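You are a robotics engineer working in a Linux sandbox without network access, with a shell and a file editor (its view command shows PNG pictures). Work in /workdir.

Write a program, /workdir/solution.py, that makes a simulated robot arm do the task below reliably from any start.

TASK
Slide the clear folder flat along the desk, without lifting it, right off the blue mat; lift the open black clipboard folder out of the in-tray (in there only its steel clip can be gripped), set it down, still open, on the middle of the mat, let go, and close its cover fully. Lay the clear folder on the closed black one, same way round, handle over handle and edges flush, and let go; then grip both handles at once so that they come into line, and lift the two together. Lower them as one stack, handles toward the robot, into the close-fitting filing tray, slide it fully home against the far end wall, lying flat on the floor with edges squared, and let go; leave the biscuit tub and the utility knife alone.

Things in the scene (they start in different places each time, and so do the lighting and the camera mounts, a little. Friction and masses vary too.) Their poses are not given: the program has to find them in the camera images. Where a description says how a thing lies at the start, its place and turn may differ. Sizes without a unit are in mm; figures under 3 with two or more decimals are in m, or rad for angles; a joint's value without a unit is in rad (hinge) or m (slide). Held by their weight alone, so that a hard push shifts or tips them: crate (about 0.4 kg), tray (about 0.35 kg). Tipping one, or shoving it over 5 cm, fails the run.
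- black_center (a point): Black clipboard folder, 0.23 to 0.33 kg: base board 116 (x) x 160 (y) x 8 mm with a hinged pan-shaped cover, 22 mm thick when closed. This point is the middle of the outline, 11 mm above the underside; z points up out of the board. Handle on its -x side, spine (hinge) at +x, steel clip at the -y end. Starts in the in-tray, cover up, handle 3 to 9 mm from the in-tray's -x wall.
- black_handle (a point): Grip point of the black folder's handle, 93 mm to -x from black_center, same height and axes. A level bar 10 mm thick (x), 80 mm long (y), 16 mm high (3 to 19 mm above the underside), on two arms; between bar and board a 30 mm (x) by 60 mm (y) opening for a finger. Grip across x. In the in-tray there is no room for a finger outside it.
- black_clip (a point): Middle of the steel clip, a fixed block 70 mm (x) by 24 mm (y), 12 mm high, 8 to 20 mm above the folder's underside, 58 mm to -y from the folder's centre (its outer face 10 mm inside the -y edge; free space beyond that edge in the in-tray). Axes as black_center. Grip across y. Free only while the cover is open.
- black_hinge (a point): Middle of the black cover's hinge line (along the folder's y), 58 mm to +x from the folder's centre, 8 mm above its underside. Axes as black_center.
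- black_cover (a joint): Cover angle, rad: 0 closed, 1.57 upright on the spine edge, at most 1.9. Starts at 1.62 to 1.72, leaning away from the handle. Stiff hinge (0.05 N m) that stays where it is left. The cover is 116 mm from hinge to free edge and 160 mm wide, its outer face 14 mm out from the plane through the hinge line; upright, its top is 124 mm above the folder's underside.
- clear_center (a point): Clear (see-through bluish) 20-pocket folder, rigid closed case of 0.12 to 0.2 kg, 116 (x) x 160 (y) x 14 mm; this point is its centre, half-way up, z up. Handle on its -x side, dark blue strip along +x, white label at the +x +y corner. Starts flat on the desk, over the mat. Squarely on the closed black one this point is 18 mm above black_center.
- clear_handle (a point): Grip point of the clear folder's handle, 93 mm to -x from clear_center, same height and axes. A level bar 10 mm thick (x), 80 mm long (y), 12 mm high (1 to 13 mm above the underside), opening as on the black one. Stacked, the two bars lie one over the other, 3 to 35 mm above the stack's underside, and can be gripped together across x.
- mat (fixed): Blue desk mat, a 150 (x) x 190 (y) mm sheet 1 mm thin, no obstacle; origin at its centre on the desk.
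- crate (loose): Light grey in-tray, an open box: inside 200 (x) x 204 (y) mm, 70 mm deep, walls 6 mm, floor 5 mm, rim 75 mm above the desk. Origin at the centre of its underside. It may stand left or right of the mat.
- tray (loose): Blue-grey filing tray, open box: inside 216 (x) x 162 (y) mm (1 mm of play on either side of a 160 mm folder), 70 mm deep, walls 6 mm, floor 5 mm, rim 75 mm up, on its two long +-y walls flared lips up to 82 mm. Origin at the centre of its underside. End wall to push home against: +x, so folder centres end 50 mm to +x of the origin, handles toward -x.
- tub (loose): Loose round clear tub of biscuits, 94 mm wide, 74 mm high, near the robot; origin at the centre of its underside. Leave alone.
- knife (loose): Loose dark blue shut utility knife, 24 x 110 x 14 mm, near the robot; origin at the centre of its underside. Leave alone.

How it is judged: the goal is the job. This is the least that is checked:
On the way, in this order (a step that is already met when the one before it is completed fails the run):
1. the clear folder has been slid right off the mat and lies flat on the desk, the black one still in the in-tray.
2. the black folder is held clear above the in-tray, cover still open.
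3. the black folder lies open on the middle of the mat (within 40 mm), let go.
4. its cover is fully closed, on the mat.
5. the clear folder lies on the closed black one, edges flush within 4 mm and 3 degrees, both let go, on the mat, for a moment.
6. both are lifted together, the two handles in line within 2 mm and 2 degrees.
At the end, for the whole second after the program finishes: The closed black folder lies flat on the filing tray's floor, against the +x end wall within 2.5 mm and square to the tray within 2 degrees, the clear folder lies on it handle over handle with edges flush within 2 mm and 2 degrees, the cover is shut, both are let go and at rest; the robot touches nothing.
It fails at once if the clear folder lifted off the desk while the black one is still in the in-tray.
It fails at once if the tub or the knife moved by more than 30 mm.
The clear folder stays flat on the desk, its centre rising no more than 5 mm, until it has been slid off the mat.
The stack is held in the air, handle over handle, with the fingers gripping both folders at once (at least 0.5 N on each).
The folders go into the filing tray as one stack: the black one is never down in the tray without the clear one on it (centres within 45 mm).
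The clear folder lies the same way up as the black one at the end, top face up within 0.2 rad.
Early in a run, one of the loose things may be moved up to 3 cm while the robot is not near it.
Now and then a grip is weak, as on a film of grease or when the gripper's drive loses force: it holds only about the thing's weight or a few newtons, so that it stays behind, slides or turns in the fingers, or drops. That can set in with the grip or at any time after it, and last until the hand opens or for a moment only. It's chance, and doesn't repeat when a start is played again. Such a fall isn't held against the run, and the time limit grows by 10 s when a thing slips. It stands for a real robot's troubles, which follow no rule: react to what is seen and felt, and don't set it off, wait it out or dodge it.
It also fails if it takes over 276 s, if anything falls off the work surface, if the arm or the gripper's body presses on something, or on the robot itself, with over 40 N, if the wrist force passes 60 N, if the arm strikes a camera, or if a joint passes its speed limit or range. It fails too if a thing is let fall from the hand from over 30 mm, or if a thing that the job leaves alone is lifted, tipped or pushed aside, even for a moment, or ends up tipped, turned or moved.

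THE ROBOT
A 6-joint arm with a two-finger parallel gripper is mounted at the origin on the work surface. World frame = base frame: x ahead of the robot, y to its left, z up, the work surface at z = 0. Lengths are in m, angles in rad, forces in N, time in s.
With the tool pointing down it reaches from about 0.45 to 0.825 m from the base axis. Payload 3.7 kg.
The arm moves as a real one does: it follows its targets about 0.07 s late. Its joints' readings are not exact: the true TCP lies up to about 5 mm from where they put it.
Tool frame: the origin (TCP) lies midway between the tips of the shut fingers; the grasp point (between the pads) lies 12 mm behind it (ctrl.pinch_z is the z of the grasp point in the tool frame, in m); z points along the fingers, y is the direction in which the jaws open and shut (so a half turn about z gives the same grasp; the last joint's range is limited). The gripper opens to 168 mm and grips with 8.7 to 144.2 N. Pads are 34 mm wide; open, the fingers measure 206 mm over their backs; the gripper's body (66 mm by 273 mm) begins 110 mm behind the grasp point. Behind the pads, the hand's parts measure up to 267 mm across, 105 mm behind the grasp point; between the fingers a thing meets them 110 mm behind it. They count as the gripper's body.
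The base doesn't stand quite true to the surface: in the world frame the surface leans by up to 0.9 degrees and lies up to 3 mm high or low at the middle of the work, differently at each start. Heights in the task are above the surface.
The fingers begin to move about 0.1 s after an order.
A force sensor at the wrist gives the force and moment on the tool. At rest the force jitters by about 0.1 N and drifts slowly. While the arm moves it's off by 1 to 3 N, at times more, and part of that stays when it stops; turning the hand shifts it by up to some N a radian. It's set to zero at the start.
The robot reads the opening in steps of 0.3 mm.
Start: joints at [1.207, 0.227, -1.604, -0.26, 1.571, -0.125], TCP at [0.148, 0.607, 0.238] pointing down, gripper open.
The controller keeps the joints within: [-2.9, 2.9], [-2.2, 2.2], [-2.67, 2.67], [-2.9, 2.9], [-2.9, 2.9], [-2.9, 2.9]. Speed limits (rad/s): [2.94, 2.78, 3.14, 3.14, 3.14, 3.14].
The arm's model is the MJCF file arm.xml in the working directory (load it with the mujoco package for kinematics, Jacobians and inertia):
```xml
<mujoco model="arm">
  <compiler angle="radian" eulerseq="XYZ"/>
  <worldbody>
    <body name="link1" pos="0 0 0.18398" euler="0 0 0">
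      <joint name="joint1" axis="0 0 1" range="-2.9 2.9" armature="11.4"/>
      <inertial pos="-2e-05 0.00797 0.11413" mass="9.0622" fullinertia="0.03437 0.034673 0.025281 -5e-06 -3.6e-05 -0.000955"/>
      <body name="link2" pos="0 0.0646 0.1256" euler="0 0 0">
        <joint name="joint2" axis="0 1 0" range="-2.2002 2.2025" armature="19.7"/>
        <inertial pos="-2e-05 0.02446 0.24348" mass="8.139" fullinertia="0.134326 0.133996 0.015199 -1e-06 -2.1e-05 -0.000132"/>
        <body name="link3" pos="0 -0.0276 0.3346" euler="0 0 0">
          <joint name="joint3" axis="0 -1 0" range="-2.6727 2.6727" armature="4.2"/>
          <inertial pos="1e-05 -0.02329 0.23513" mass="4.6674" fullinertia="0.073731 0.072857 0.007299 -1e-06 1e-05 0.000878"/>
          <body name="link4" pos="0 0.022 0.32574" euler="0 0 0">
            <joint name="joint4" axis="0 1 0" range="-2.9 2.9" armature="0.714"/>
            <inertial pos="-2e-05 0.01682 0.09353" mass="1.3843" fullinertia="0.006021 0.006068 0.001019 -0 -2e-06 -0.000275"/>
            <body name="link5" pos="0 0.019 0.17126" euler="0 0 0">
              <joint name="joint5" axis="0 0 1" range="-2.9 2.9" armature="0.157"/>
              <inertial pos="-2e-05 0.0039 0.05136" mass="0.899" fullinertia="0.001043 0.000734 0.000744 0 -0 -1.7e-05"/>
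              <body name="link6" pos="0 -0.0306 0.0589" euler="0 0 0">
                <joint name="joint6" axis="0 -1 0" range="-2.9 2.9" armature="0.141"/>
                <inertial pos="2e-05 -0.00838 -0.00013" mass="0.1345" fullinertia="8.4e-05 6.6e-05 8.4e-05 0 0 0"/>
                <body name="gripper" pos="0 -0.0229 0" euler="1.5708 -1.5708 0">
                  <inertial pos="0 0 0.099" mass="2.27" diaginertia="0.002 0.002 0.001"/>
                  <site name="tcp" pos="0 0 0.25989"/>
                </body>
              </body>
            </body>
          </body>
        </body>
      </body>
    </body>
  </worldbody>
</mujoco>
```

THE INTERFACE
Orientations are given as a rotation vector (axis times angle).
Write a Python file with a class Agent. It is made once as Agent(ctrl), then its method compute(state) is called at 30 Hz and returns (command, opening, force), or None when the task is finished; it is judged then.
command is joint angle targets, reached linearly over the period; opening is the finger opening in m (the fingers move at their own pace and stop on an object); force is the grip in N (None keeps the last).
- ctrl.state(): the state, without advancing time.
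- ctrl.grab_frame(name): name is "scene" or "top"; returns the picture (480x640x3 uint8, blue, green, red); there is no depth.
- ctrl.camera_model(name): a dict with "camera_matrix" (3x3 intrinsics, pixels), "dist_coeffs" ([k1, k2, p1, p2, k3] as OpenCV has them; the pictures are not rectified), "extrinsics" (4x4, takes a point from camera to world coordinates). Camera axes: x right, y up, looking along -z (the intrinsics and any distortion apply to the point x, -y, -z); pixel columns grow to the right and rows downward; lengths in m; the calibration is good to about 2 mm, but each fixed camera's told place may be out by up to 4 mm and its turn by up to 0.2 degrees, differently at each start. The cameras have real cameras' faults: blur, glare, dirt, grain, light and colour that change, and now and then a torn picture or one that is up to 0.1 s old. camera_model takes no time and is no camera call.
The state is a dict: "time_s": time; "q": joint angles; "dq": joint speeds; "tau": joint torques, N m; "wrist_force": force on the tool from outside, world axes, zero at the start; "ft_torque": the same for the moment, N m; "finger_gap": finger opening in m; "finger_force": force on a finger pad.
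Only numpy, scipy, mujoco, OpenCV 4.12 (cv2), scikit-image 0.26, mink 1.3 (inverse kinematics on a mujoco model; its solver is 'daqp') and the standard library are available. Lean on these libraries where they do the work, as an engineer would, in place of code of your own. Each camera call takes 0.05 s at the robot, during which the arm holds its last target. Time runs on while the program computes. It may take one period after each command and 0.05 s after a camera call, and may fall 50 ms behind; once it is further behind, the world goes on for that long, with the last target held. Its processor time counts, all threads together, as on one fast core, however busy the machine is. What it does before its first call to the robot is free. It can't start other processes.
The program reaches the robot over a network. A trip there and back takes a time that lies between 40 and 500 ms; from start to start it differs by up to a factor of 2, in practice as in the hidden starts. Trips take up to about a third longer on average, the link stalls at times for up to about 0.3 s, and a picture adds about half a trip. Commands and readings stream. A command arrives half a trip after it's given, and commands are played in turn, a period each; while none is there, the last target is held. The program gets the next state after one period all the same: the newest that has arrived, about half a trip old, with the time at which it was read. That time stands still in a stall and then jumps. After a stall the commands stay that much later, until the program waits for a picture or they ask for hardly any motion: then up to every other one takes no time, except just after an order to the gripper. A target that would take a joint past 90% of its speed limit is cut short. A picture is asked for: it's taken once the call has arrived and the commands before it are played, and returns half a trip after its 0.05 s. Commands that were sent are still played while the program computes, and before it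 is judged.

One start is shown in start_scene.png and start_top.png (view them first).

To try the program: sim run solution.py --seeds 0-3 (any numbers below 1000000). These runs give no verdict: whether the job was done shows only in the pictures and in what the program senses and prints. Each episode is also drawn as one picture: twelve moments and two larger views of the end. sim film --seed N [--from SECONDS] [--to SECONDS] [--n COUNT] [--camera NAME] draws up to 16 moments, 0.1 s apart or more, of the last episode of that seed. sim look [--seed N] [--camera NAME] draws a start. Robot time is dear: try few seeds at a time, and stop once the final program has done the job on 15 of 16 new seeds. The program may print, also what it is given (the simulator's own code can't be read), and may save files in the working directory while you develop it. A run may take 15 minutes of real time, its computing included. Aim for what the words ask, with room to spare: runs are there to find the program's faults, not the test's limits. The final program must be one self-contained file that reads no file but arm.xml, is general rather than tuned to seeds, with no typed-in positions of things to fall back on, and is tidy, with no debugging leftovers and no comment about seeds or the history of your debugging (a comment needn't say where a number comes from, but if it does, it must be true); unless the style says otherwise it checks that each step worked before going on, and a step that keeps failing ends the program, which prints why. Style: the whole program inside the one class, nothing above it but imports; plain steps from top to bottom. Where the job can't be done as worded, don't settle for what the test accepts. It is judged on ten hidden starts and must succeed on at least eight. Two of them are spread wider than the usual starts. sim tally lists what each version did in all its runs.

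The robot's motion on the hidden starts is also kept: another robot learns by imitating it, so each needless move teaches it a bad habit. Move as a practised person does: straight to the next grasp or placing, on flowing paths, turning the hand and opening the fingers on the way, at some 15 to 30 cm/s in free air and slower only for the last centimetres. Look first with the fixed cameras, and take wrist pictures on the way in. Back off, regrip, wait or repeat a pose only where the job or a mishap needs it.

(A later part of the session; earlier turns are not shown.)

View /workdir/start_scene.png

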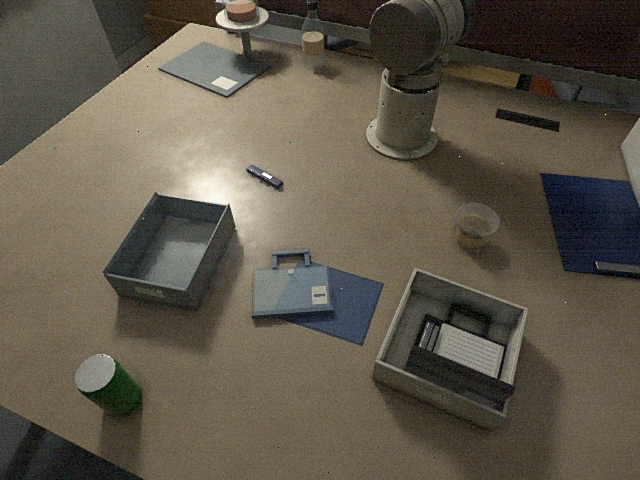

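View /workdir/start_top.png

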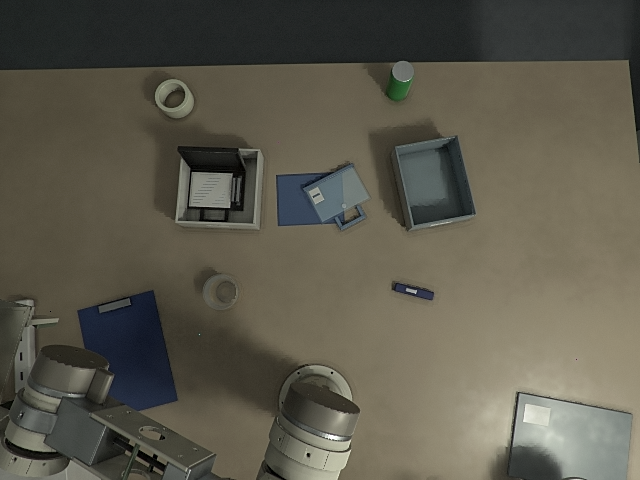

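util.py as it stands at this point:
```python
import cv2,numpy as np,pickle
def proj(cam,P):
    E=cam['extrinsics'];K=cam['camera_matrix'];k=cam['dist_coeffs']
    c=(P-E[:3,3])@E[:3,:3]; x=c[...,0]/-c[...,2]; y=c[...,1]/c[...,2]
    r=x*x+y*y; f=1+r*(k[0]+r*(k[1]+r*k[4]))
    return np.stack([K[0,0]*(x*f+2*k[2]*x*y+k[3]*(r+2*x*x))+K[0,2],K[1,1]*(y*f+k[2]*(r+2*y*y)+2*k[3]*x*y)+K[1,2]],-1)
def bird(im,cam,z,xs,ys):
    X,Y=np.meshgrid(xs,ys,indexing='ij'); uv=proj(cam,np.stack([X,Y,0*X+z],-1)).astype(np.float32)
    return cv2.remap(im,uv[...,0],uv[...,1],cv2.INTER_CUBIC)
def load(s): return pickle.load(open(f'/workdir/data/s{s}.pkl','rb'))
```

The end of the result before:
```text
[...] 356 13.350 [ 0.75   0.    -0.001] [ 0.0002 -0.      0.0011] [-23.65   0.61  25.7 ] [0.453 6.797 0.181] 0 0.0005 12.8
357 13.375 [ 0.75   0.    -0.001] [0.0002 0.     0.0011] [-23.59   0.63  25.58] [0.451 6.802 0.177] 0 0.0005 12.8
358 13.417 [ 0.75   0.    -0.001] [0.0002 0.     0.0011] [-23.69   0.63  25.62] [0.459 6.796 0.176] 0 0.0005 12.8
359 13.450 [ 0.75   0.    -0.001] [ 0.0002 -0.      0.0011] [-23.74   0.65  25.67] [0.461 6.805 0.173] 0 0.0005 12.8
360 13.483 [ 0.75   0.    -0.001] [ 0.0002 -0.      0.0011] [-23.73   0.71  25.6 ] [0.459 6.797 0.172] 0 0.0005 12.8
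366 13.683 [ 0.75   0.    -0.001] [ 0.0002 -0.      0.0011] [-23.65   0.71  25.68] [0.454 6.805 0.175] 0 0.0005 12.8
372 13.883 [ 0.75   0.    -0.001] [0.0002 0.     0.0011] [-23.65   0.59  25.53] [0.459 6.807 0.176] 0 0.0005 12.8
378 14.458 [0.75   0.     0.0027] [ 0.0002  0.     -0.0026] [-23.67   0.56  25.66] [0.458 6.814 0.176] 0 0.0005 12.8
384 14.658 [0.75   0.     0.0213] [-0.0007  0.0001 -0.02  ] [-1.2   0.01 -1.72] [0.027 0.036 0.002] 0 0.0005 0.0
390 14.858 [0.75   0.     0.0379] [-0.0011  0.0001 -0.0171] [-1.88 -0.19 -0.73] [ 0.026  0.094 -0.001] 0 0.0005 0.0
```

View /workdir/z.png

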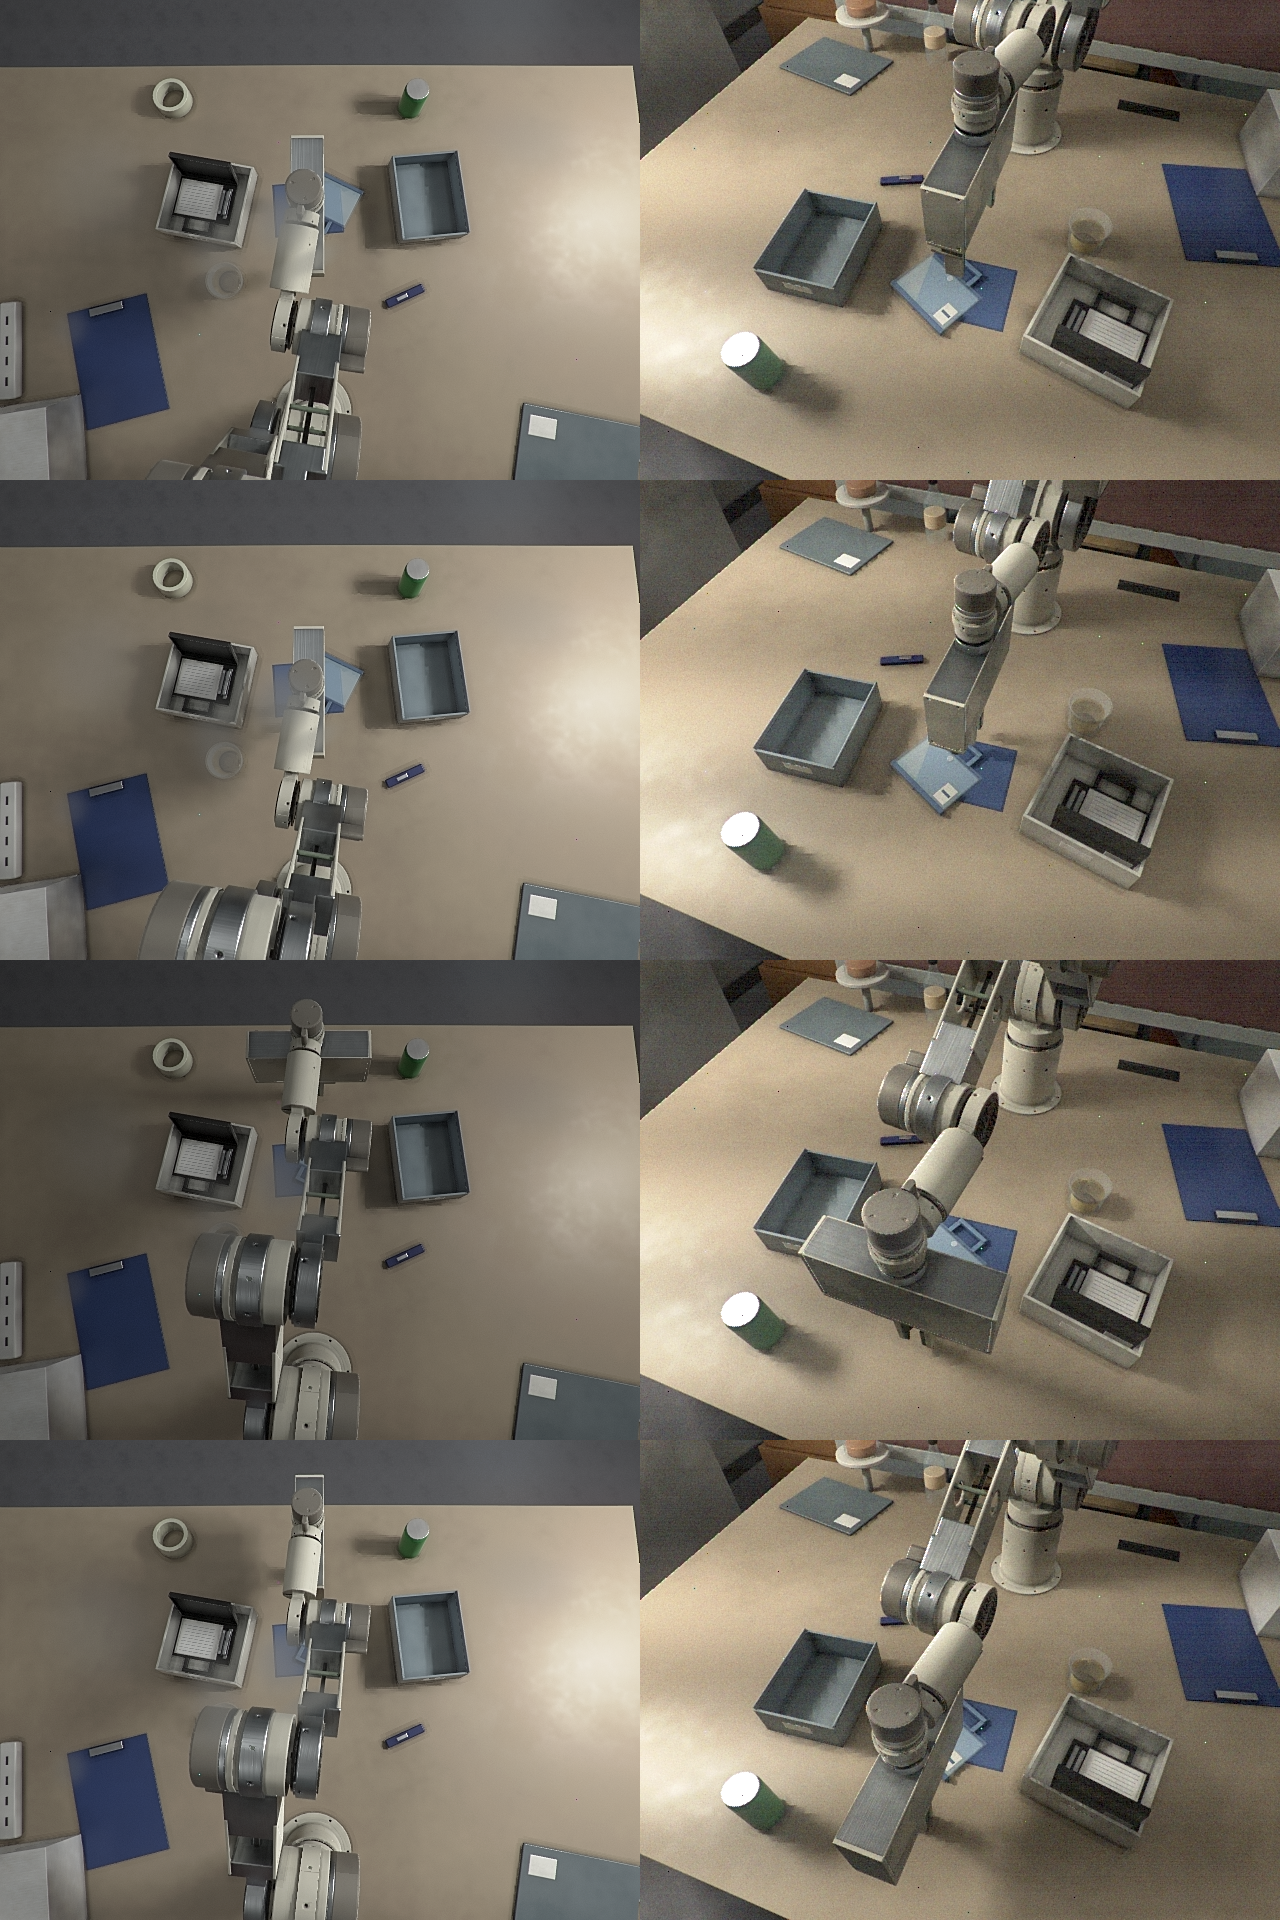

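```bash
cd /workdir; python - <<'E'
from util import *
D=pickle.load(open('data/probe.pkl','rb'))
P=D['pics']
def z(im,x,y,w=130,h=160,f=4): return cv2.resize(im[y:y+h,x:x+w],None,fx=f,fy=f,interpolation=cv2.INTER_CUBIC)
a=np.hstack([z(P[0]['fr']['scene'],260,120),z(P[1]['fr']['scene'],260,140),z(P[2]['fr']['scene'],220,270)])
b=np.hstack([z(P[0]['fr']['top'],245,125),z(P[2]['fr']['top'],245,20),z(P[3]['fr']['scene'],190,290)])
cv2.imwrite('z.png',(255*(np.vstack([a,b])/255)**.7).astype(np.uint8))
E
```

View /workdir/z.png

View /workdir/pics/film_25_0.png

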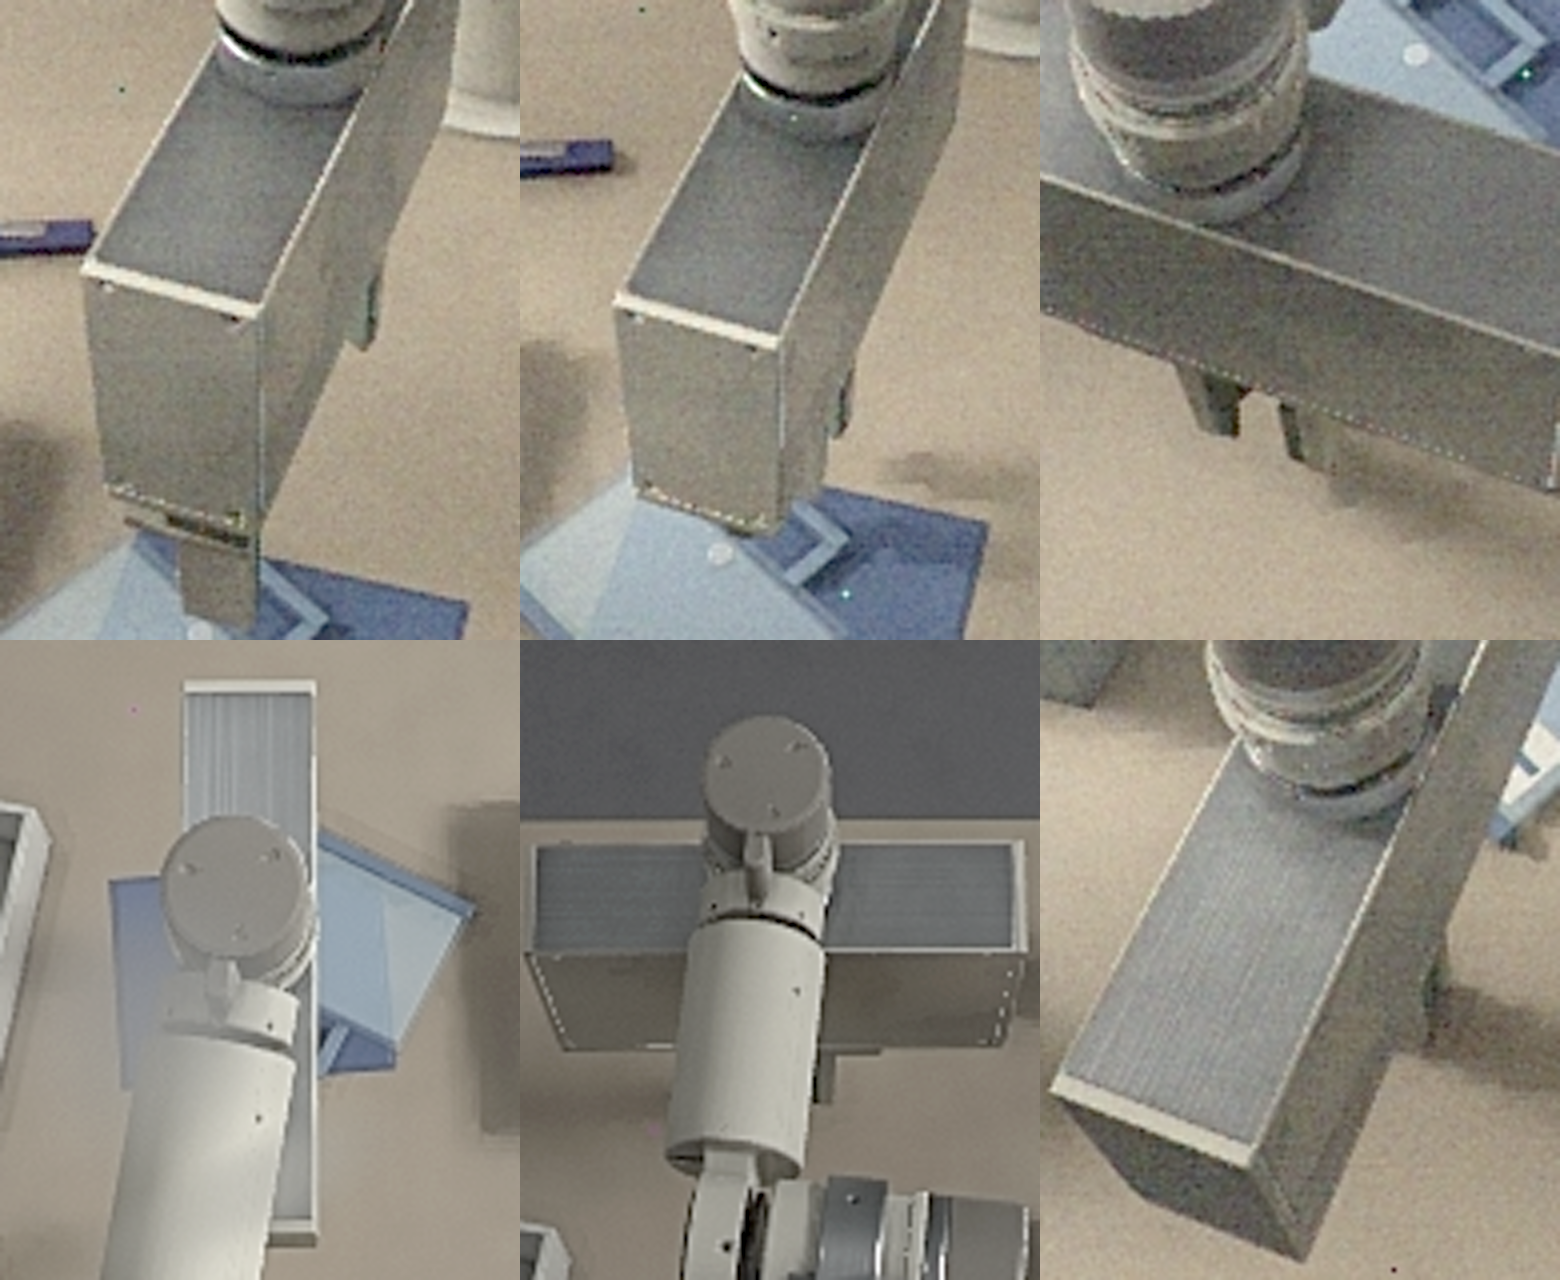

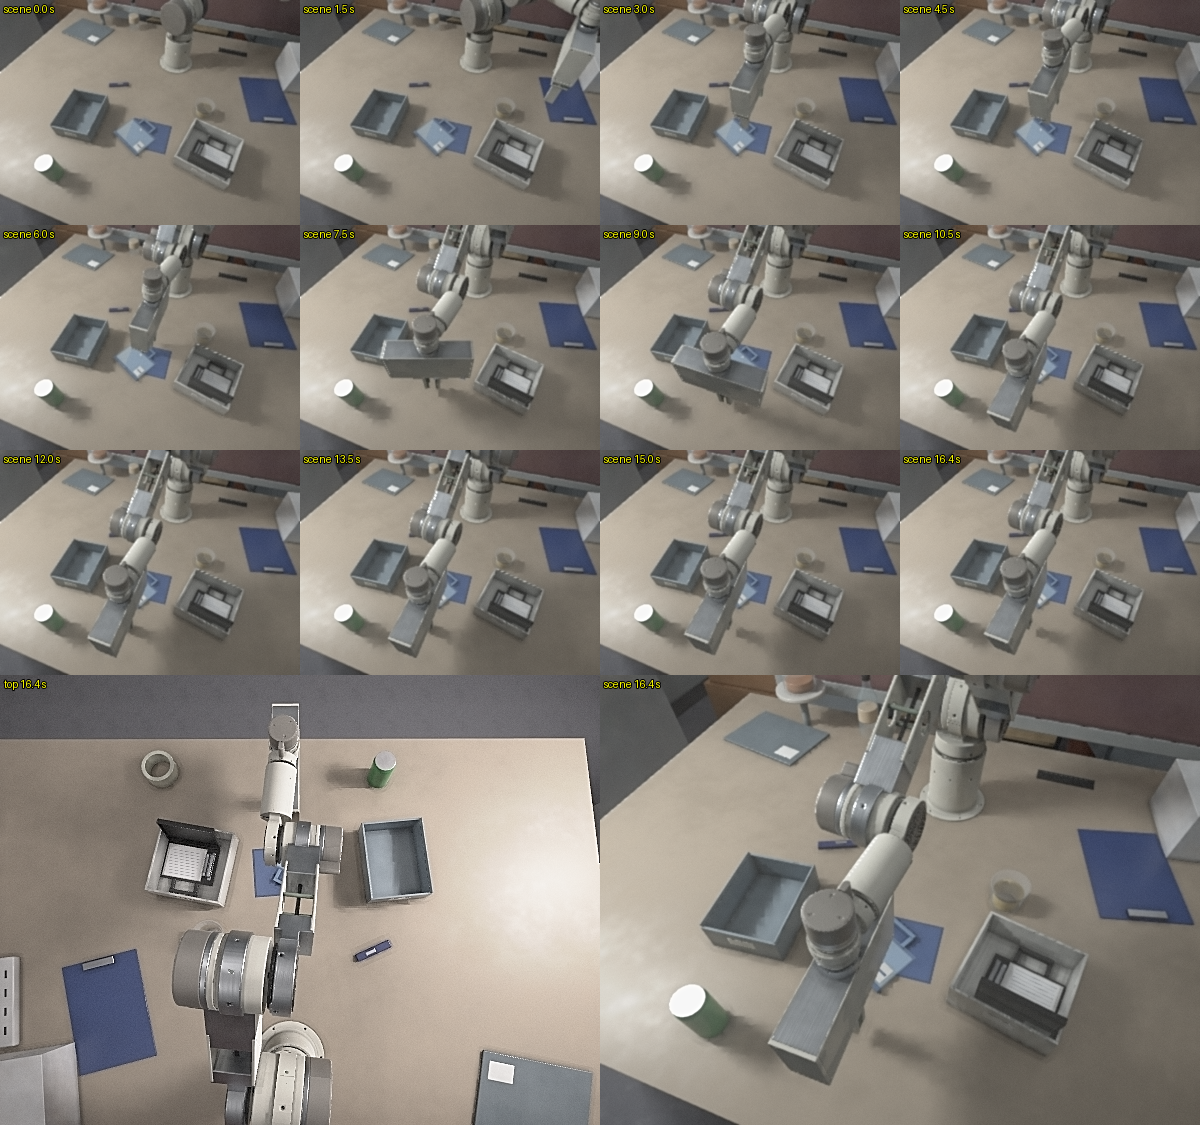

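```bash
cd /workdir; cat > coarse.py <<'E'
from util import *
import time, scipy.fft as F
def rect(x0,x1,y0,y1): return [((x0,y0),(x1,y0)),((x1,y0),(x1,y1)),((x1,y1),(x0,y1)),((x0,y1),(x0,y0))]
M={'crate':(75,rect(-103,103,-105,105)),'tray':(78,rect(-111,111,-85,85)),'mat':(0,rect(-75,75,-95,95)),
 'clear':(14,rect(-58,58,-80,80)+rect(-98,-58,-40,40)+rect(-88,-58,-30,30)+rect(8,44,45,73)+[((46,-80),(46,80))]),
 'black':(13,rect(-50,50,-38,74)+rect(-58,58,-80,80)+rect(-98,-58,-40,40)+rect(-88,-58,-30,30)+rect(-35,35,-70,-46))}
S=.004
xs=np.arange(.2,.2+160*S-1e-9,S); ys=np.arange(-.64,.64-1e-9,S)
def field(d,z):
    f=0
    for n in ('top','scene'):
        im=cv2.GaussianBlur(np.sqrt(d['fr'][n][0].astype(np.float32)),(0,0),.8)
        b=bird(im,d['cams'][n],z,xs,ys)
        g=cv2.Sobel(b,-1,0,1)+1j*cv2.Sobel(b,-1,1,0)
        t=(g*g).sum(-1); a=np.abs(t)
        t=t/(a+np.median(a)*10+2)
        f=f+cv2.GaussianBlur(t.real,(0,0),1)+1j*cv2.GaussianBlur(t.imag,(0,0),1)
    return f.astype(np.complex64)
def find(d,name,yaws,near=None):
    z,L=M[name]; f=F.fft2(field(d,z/1000))
    P=[];D=[]
    for a,b in L:
        a=complex(*a);b=complex(*b);n=int(abs(b-a)/4)
        P+=list(a+(b-a)*(np.arange(n)+.5)/n); D+=[-((b-a)/abs(b-a))**2]*n
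    P=np.array(P)/1000;D=np.array(D)
    res=[]
    for y in yaws:
        p=P*np.exp(1j*y)/S; T=np.zeros(f.shape,np.complex64)
        np.add.at(T,(np.round(p.real).astype(int),np.round(p.imag).astype(int)),D*np.exp(2j*y))
        sc=F.ifft2(f*np.conj(F.fft2(T))).real/len(P)
        if near is not None: sc[np.hypot(xs[:,None]-near[0],ys-near[1])>.05]=0
        i,j=np.unravel_index(sc.argmax(),sc.shape); res.append((sc[i,j],xs[i],ys[j],y))
    return max(res)
if __name__=='__main__':
  out=[];R={}
  for s in range(24):
    d=load(s); im=d['fr']['top'][0].copy(); t=time.process_time(); R[s]={}
    for name in M:
        r=find(d,name,np.radians(np.arange(-45,46,3)),R[s]['crate'] if name=='black' else None); R[s][name]=r[1:]
        print(name,np.round(r,3),end=' ')
        for a,b in M[name][1]:
            p=np.array([complex(*a),complex(*b)])/1000*np.exp(1j*r[3])+complex(r[1],r[2])
            uv=proj(d['cams']['top'],np.c_[p.real,p.imag,[M[name][0]/1000]*2]).round().astype(int)
            cv2.line(im,uv[0],uv[1],(0,0,255) if name=='tray' else (0,255,0))
    print(round(time.process_time()-t,2)); out.append(im[110:290,130:510])
  pickle.dump(R,open('data/coarse.pkl','wb'))
  cv2.imwrite('z.png',np.vstack([np.hstack(out[i*4:i*4+4]) for i in range(6)]))
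E
python coarse.py
```

View /workdir/z.png

```text
crate [ 1.259  0.552  0.284 -0.209] tray [ 1.517  0.56  -0.312  0.105] mat [ 0.959  0.54   0.3   -0.157] clear [ 1.009  0.572 -0.044 -0.471] black [ 1.012  0.564  0.3   -0.209] 0.18
crate [ 1.444  0.536 -0.3    0.157] tray [ 1.278  0.548  0.32  -0.052] mat [1.028 0.552 0.    0.105] clear [1.052 0.576 0.024 0.157] black [ 0.824  0.536 -0.284  0.157] 0.17
crate [ 1.438  0.544  0.352 -0.157] tray [ 1.449  0.56  -0.248 -0.209] mat [ 1.131  0.564 -0.004  0.052] clear [ 1.178  0.6   -0.02  -0.157] black [ 1.043  0.552  0.368 -0.157] 0.17
crate [ 1.539  0.552 -0.272  0.052] tray [ 1.467  0.552  0.328 -0.157] mat [ 1.204  0.556  0.016 -0.052] clear [ 1.057  0.544  0.032 -0.524] black [ 0.97   0.556 -0.26   0.   ] 0.17
crate [ 1.55   0.548  0.296 -0.157] tray [ 1.495  0.536 -0.324 -0.157] mat [1.177 0.56  0.028 0.105] clear [ 1.189  0.608 -0.04   0.052] black [ 1.139  0.56   0.312 -0.157] 0.16
crate [ 1.393  0.48  -0.276 -0.105] tray [ 1.404  0.512  0.344 -0.157] mat [1.128 0.568 0.028 0.   ] clear [1.066 0.548 0.056 0.   ] black [ 0.886  0.492 -0.26  -0.105] 0.16
crate [ 1.433  0.508  0.34  -0.052] tray [ 1.404  0.528 -0.264 -0.052] mat [ 1.162  0.572  0.02  -0.105] clear [ 1.005  0.516  0.356 -0.052] black [ 1.03   0.512  0.356 -0.052] 0.16
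crate [ 1.614  0.468 -0.248 -0.105] tray [1.447 0.484 0.364 0.157] mat [1.169 0.552 0.    0.105] clear [ 1.265  0.604 -0.028 -0.367] black [ 0.985  0.476 -0.236 -0.157] 0.16
crate [1.452 0.484 0.38  0.105] tray [ 1.545  0.504 -0.252 -0.052] mat [1.244 0.464 0.388 0.157] clear [1.128 0.572 0.04  0.576] black [1.111 0.488 0.396 0.105] 0.16
crate [ 1.408  0.528 -0.32   0.105] tray [1.392 0.54  0.268 0.157] mat [ 1.069  0.568  0.032 -0.052] clear [ 1.065  0.544 -0.076 -0.471] black [ 0.865  0.532 -0.308  0.052] 0.16
crate [ 1.504  0.528  0.288 -0.157] tray [ 1.425  0.512 -0.324  0.157] mat [ 1.185  0.564  0.02  -0.052] clear [ 1.137  0.552 -0.084 -0.471] black [ 1.141  0.54   0.304 -0.157] 0.16
crate [ 1.384  0.516  0.36  -0.157] tray [ 1.429  0.52  -0.24  -0.157] mat [ 1.058  0.544 -0.024  0.052] clear [1.036 0.532 0.08  0.419] black [ 1.045  0.528  0.372 -0.157] 0.16
crate [ 1.363  0.516 -0.344 -0.157] tray [ 1.49   0.512  0.284 -0.157] mat [ 1.106  0.548 -0.004  0.   ] clear [ 1.085  0.624 -0.08   0.209] black [ 0.982  0.524 -0.332 -0.157] 0.16
crate [ 1.394  0.48  -0.272 -0.105] tray [ 1.34   0.512  0.336 -0.209] mat [0.955 0.552 0.02  0.   ] clear [ 1.051  0.544  0.06  -0.209] black [ 0.92   0.488 -0.256 -0.105] 0.16
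crate [ 1.388  0.584 -0.264  0.157] tray [1.312 0.592 0.34  0.105] mat [ 1.09   0.56  -0.004 -0.052] clear [ 0.96   0.556  0.08  -0.105] black [ 0.883  0.588 -0.248  0.157] 0.16
crate [ 1.511  0.512  0.268 -0.157] tray [ 1.444  0.512 -0.36  -0.052] mat [ 1.315  0.568 -0.028 -0.052] clear [ 1.032  0.524  0.28  -0.209] black [ 1.059  0.524  0.284 -0.157] 0.16
crate [ 1.26   0.596 -0.256 -0.052] tray [1.161 0.592 0.364 0.157] mat [1.04  0.56  0.028 0.052] clear [0.941 0.508 0.052 0.681] black [ 0.885  0.6   -0.248 -0.105] 0.17
crate [ 1.484  0.528  0.264 -0.052] tray [ 1.265  0.508 -0.34   0.052] mat [1.125 0.568 0.024 0.   ] clear [ 1.067  0.572 -0.076 -0.314] black [ 1.089  0.532  0.284 -0.052] 0.17
crate [ 1.402  0.512 -0.332 -0.157] tray [1.532 0.492 0.28  0.052] mat [1.374 0.568 0.028 0.052] clear [ 1.144  0.56   0.032 -0.157] black [ 0.838  0.52  -0.316 -0.157] 0.17
crate [ 1.528  0.576 -0.248 -0.157] tray [1.537 0.576 0.368 0.052] mat [ 1.141  0.56   0.016 -0.052] clear [ 1.168  0.568  0.036 -0.367] black [ 1.051  0.588 -0.228 -0.157] 0.17
crate [ 1.49   0.496 -0.284  0.   ] tray [1.351 0.496 0.336 0.209] mat [ 1.037  0.54  -0.028  0.105] clear [1.15  0.568 0.008 0.157] black [ 1.014  0.5   -0.268  0.   ] 0.17
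crate [ 1.438  0.512  0.336 -0.157] tray [ 1.418  0.508 -0.268 -0.157] mat [ 1.306  0.548  0.024 -0.052] clear [ 1.209  0.56   0.032 -0.209] black [ 1.132  0.524  0.348 -0.157] 0.16
crate [ 1.47   0.484 -0.32   0.052] tray [1.432 0.484 0.264 0.105] mat [ 1.222  0.552 -0.016  0.   ] clear [ 1.151  0.592  0.016 -0.105] black [ 0.977  0.492 -0.308  0.   ] 0.16
crate [ 1.509  0.548  0.344 -0.157] tray [ 1.473  0.544 -0.264 -0.105] mat [ 1.12   0.536  0.38  -0.157] clear [ 1.136  0.576 -0.024 -0.628] black [ 1.154  0.556  0.36  -0.157] 0.16
```

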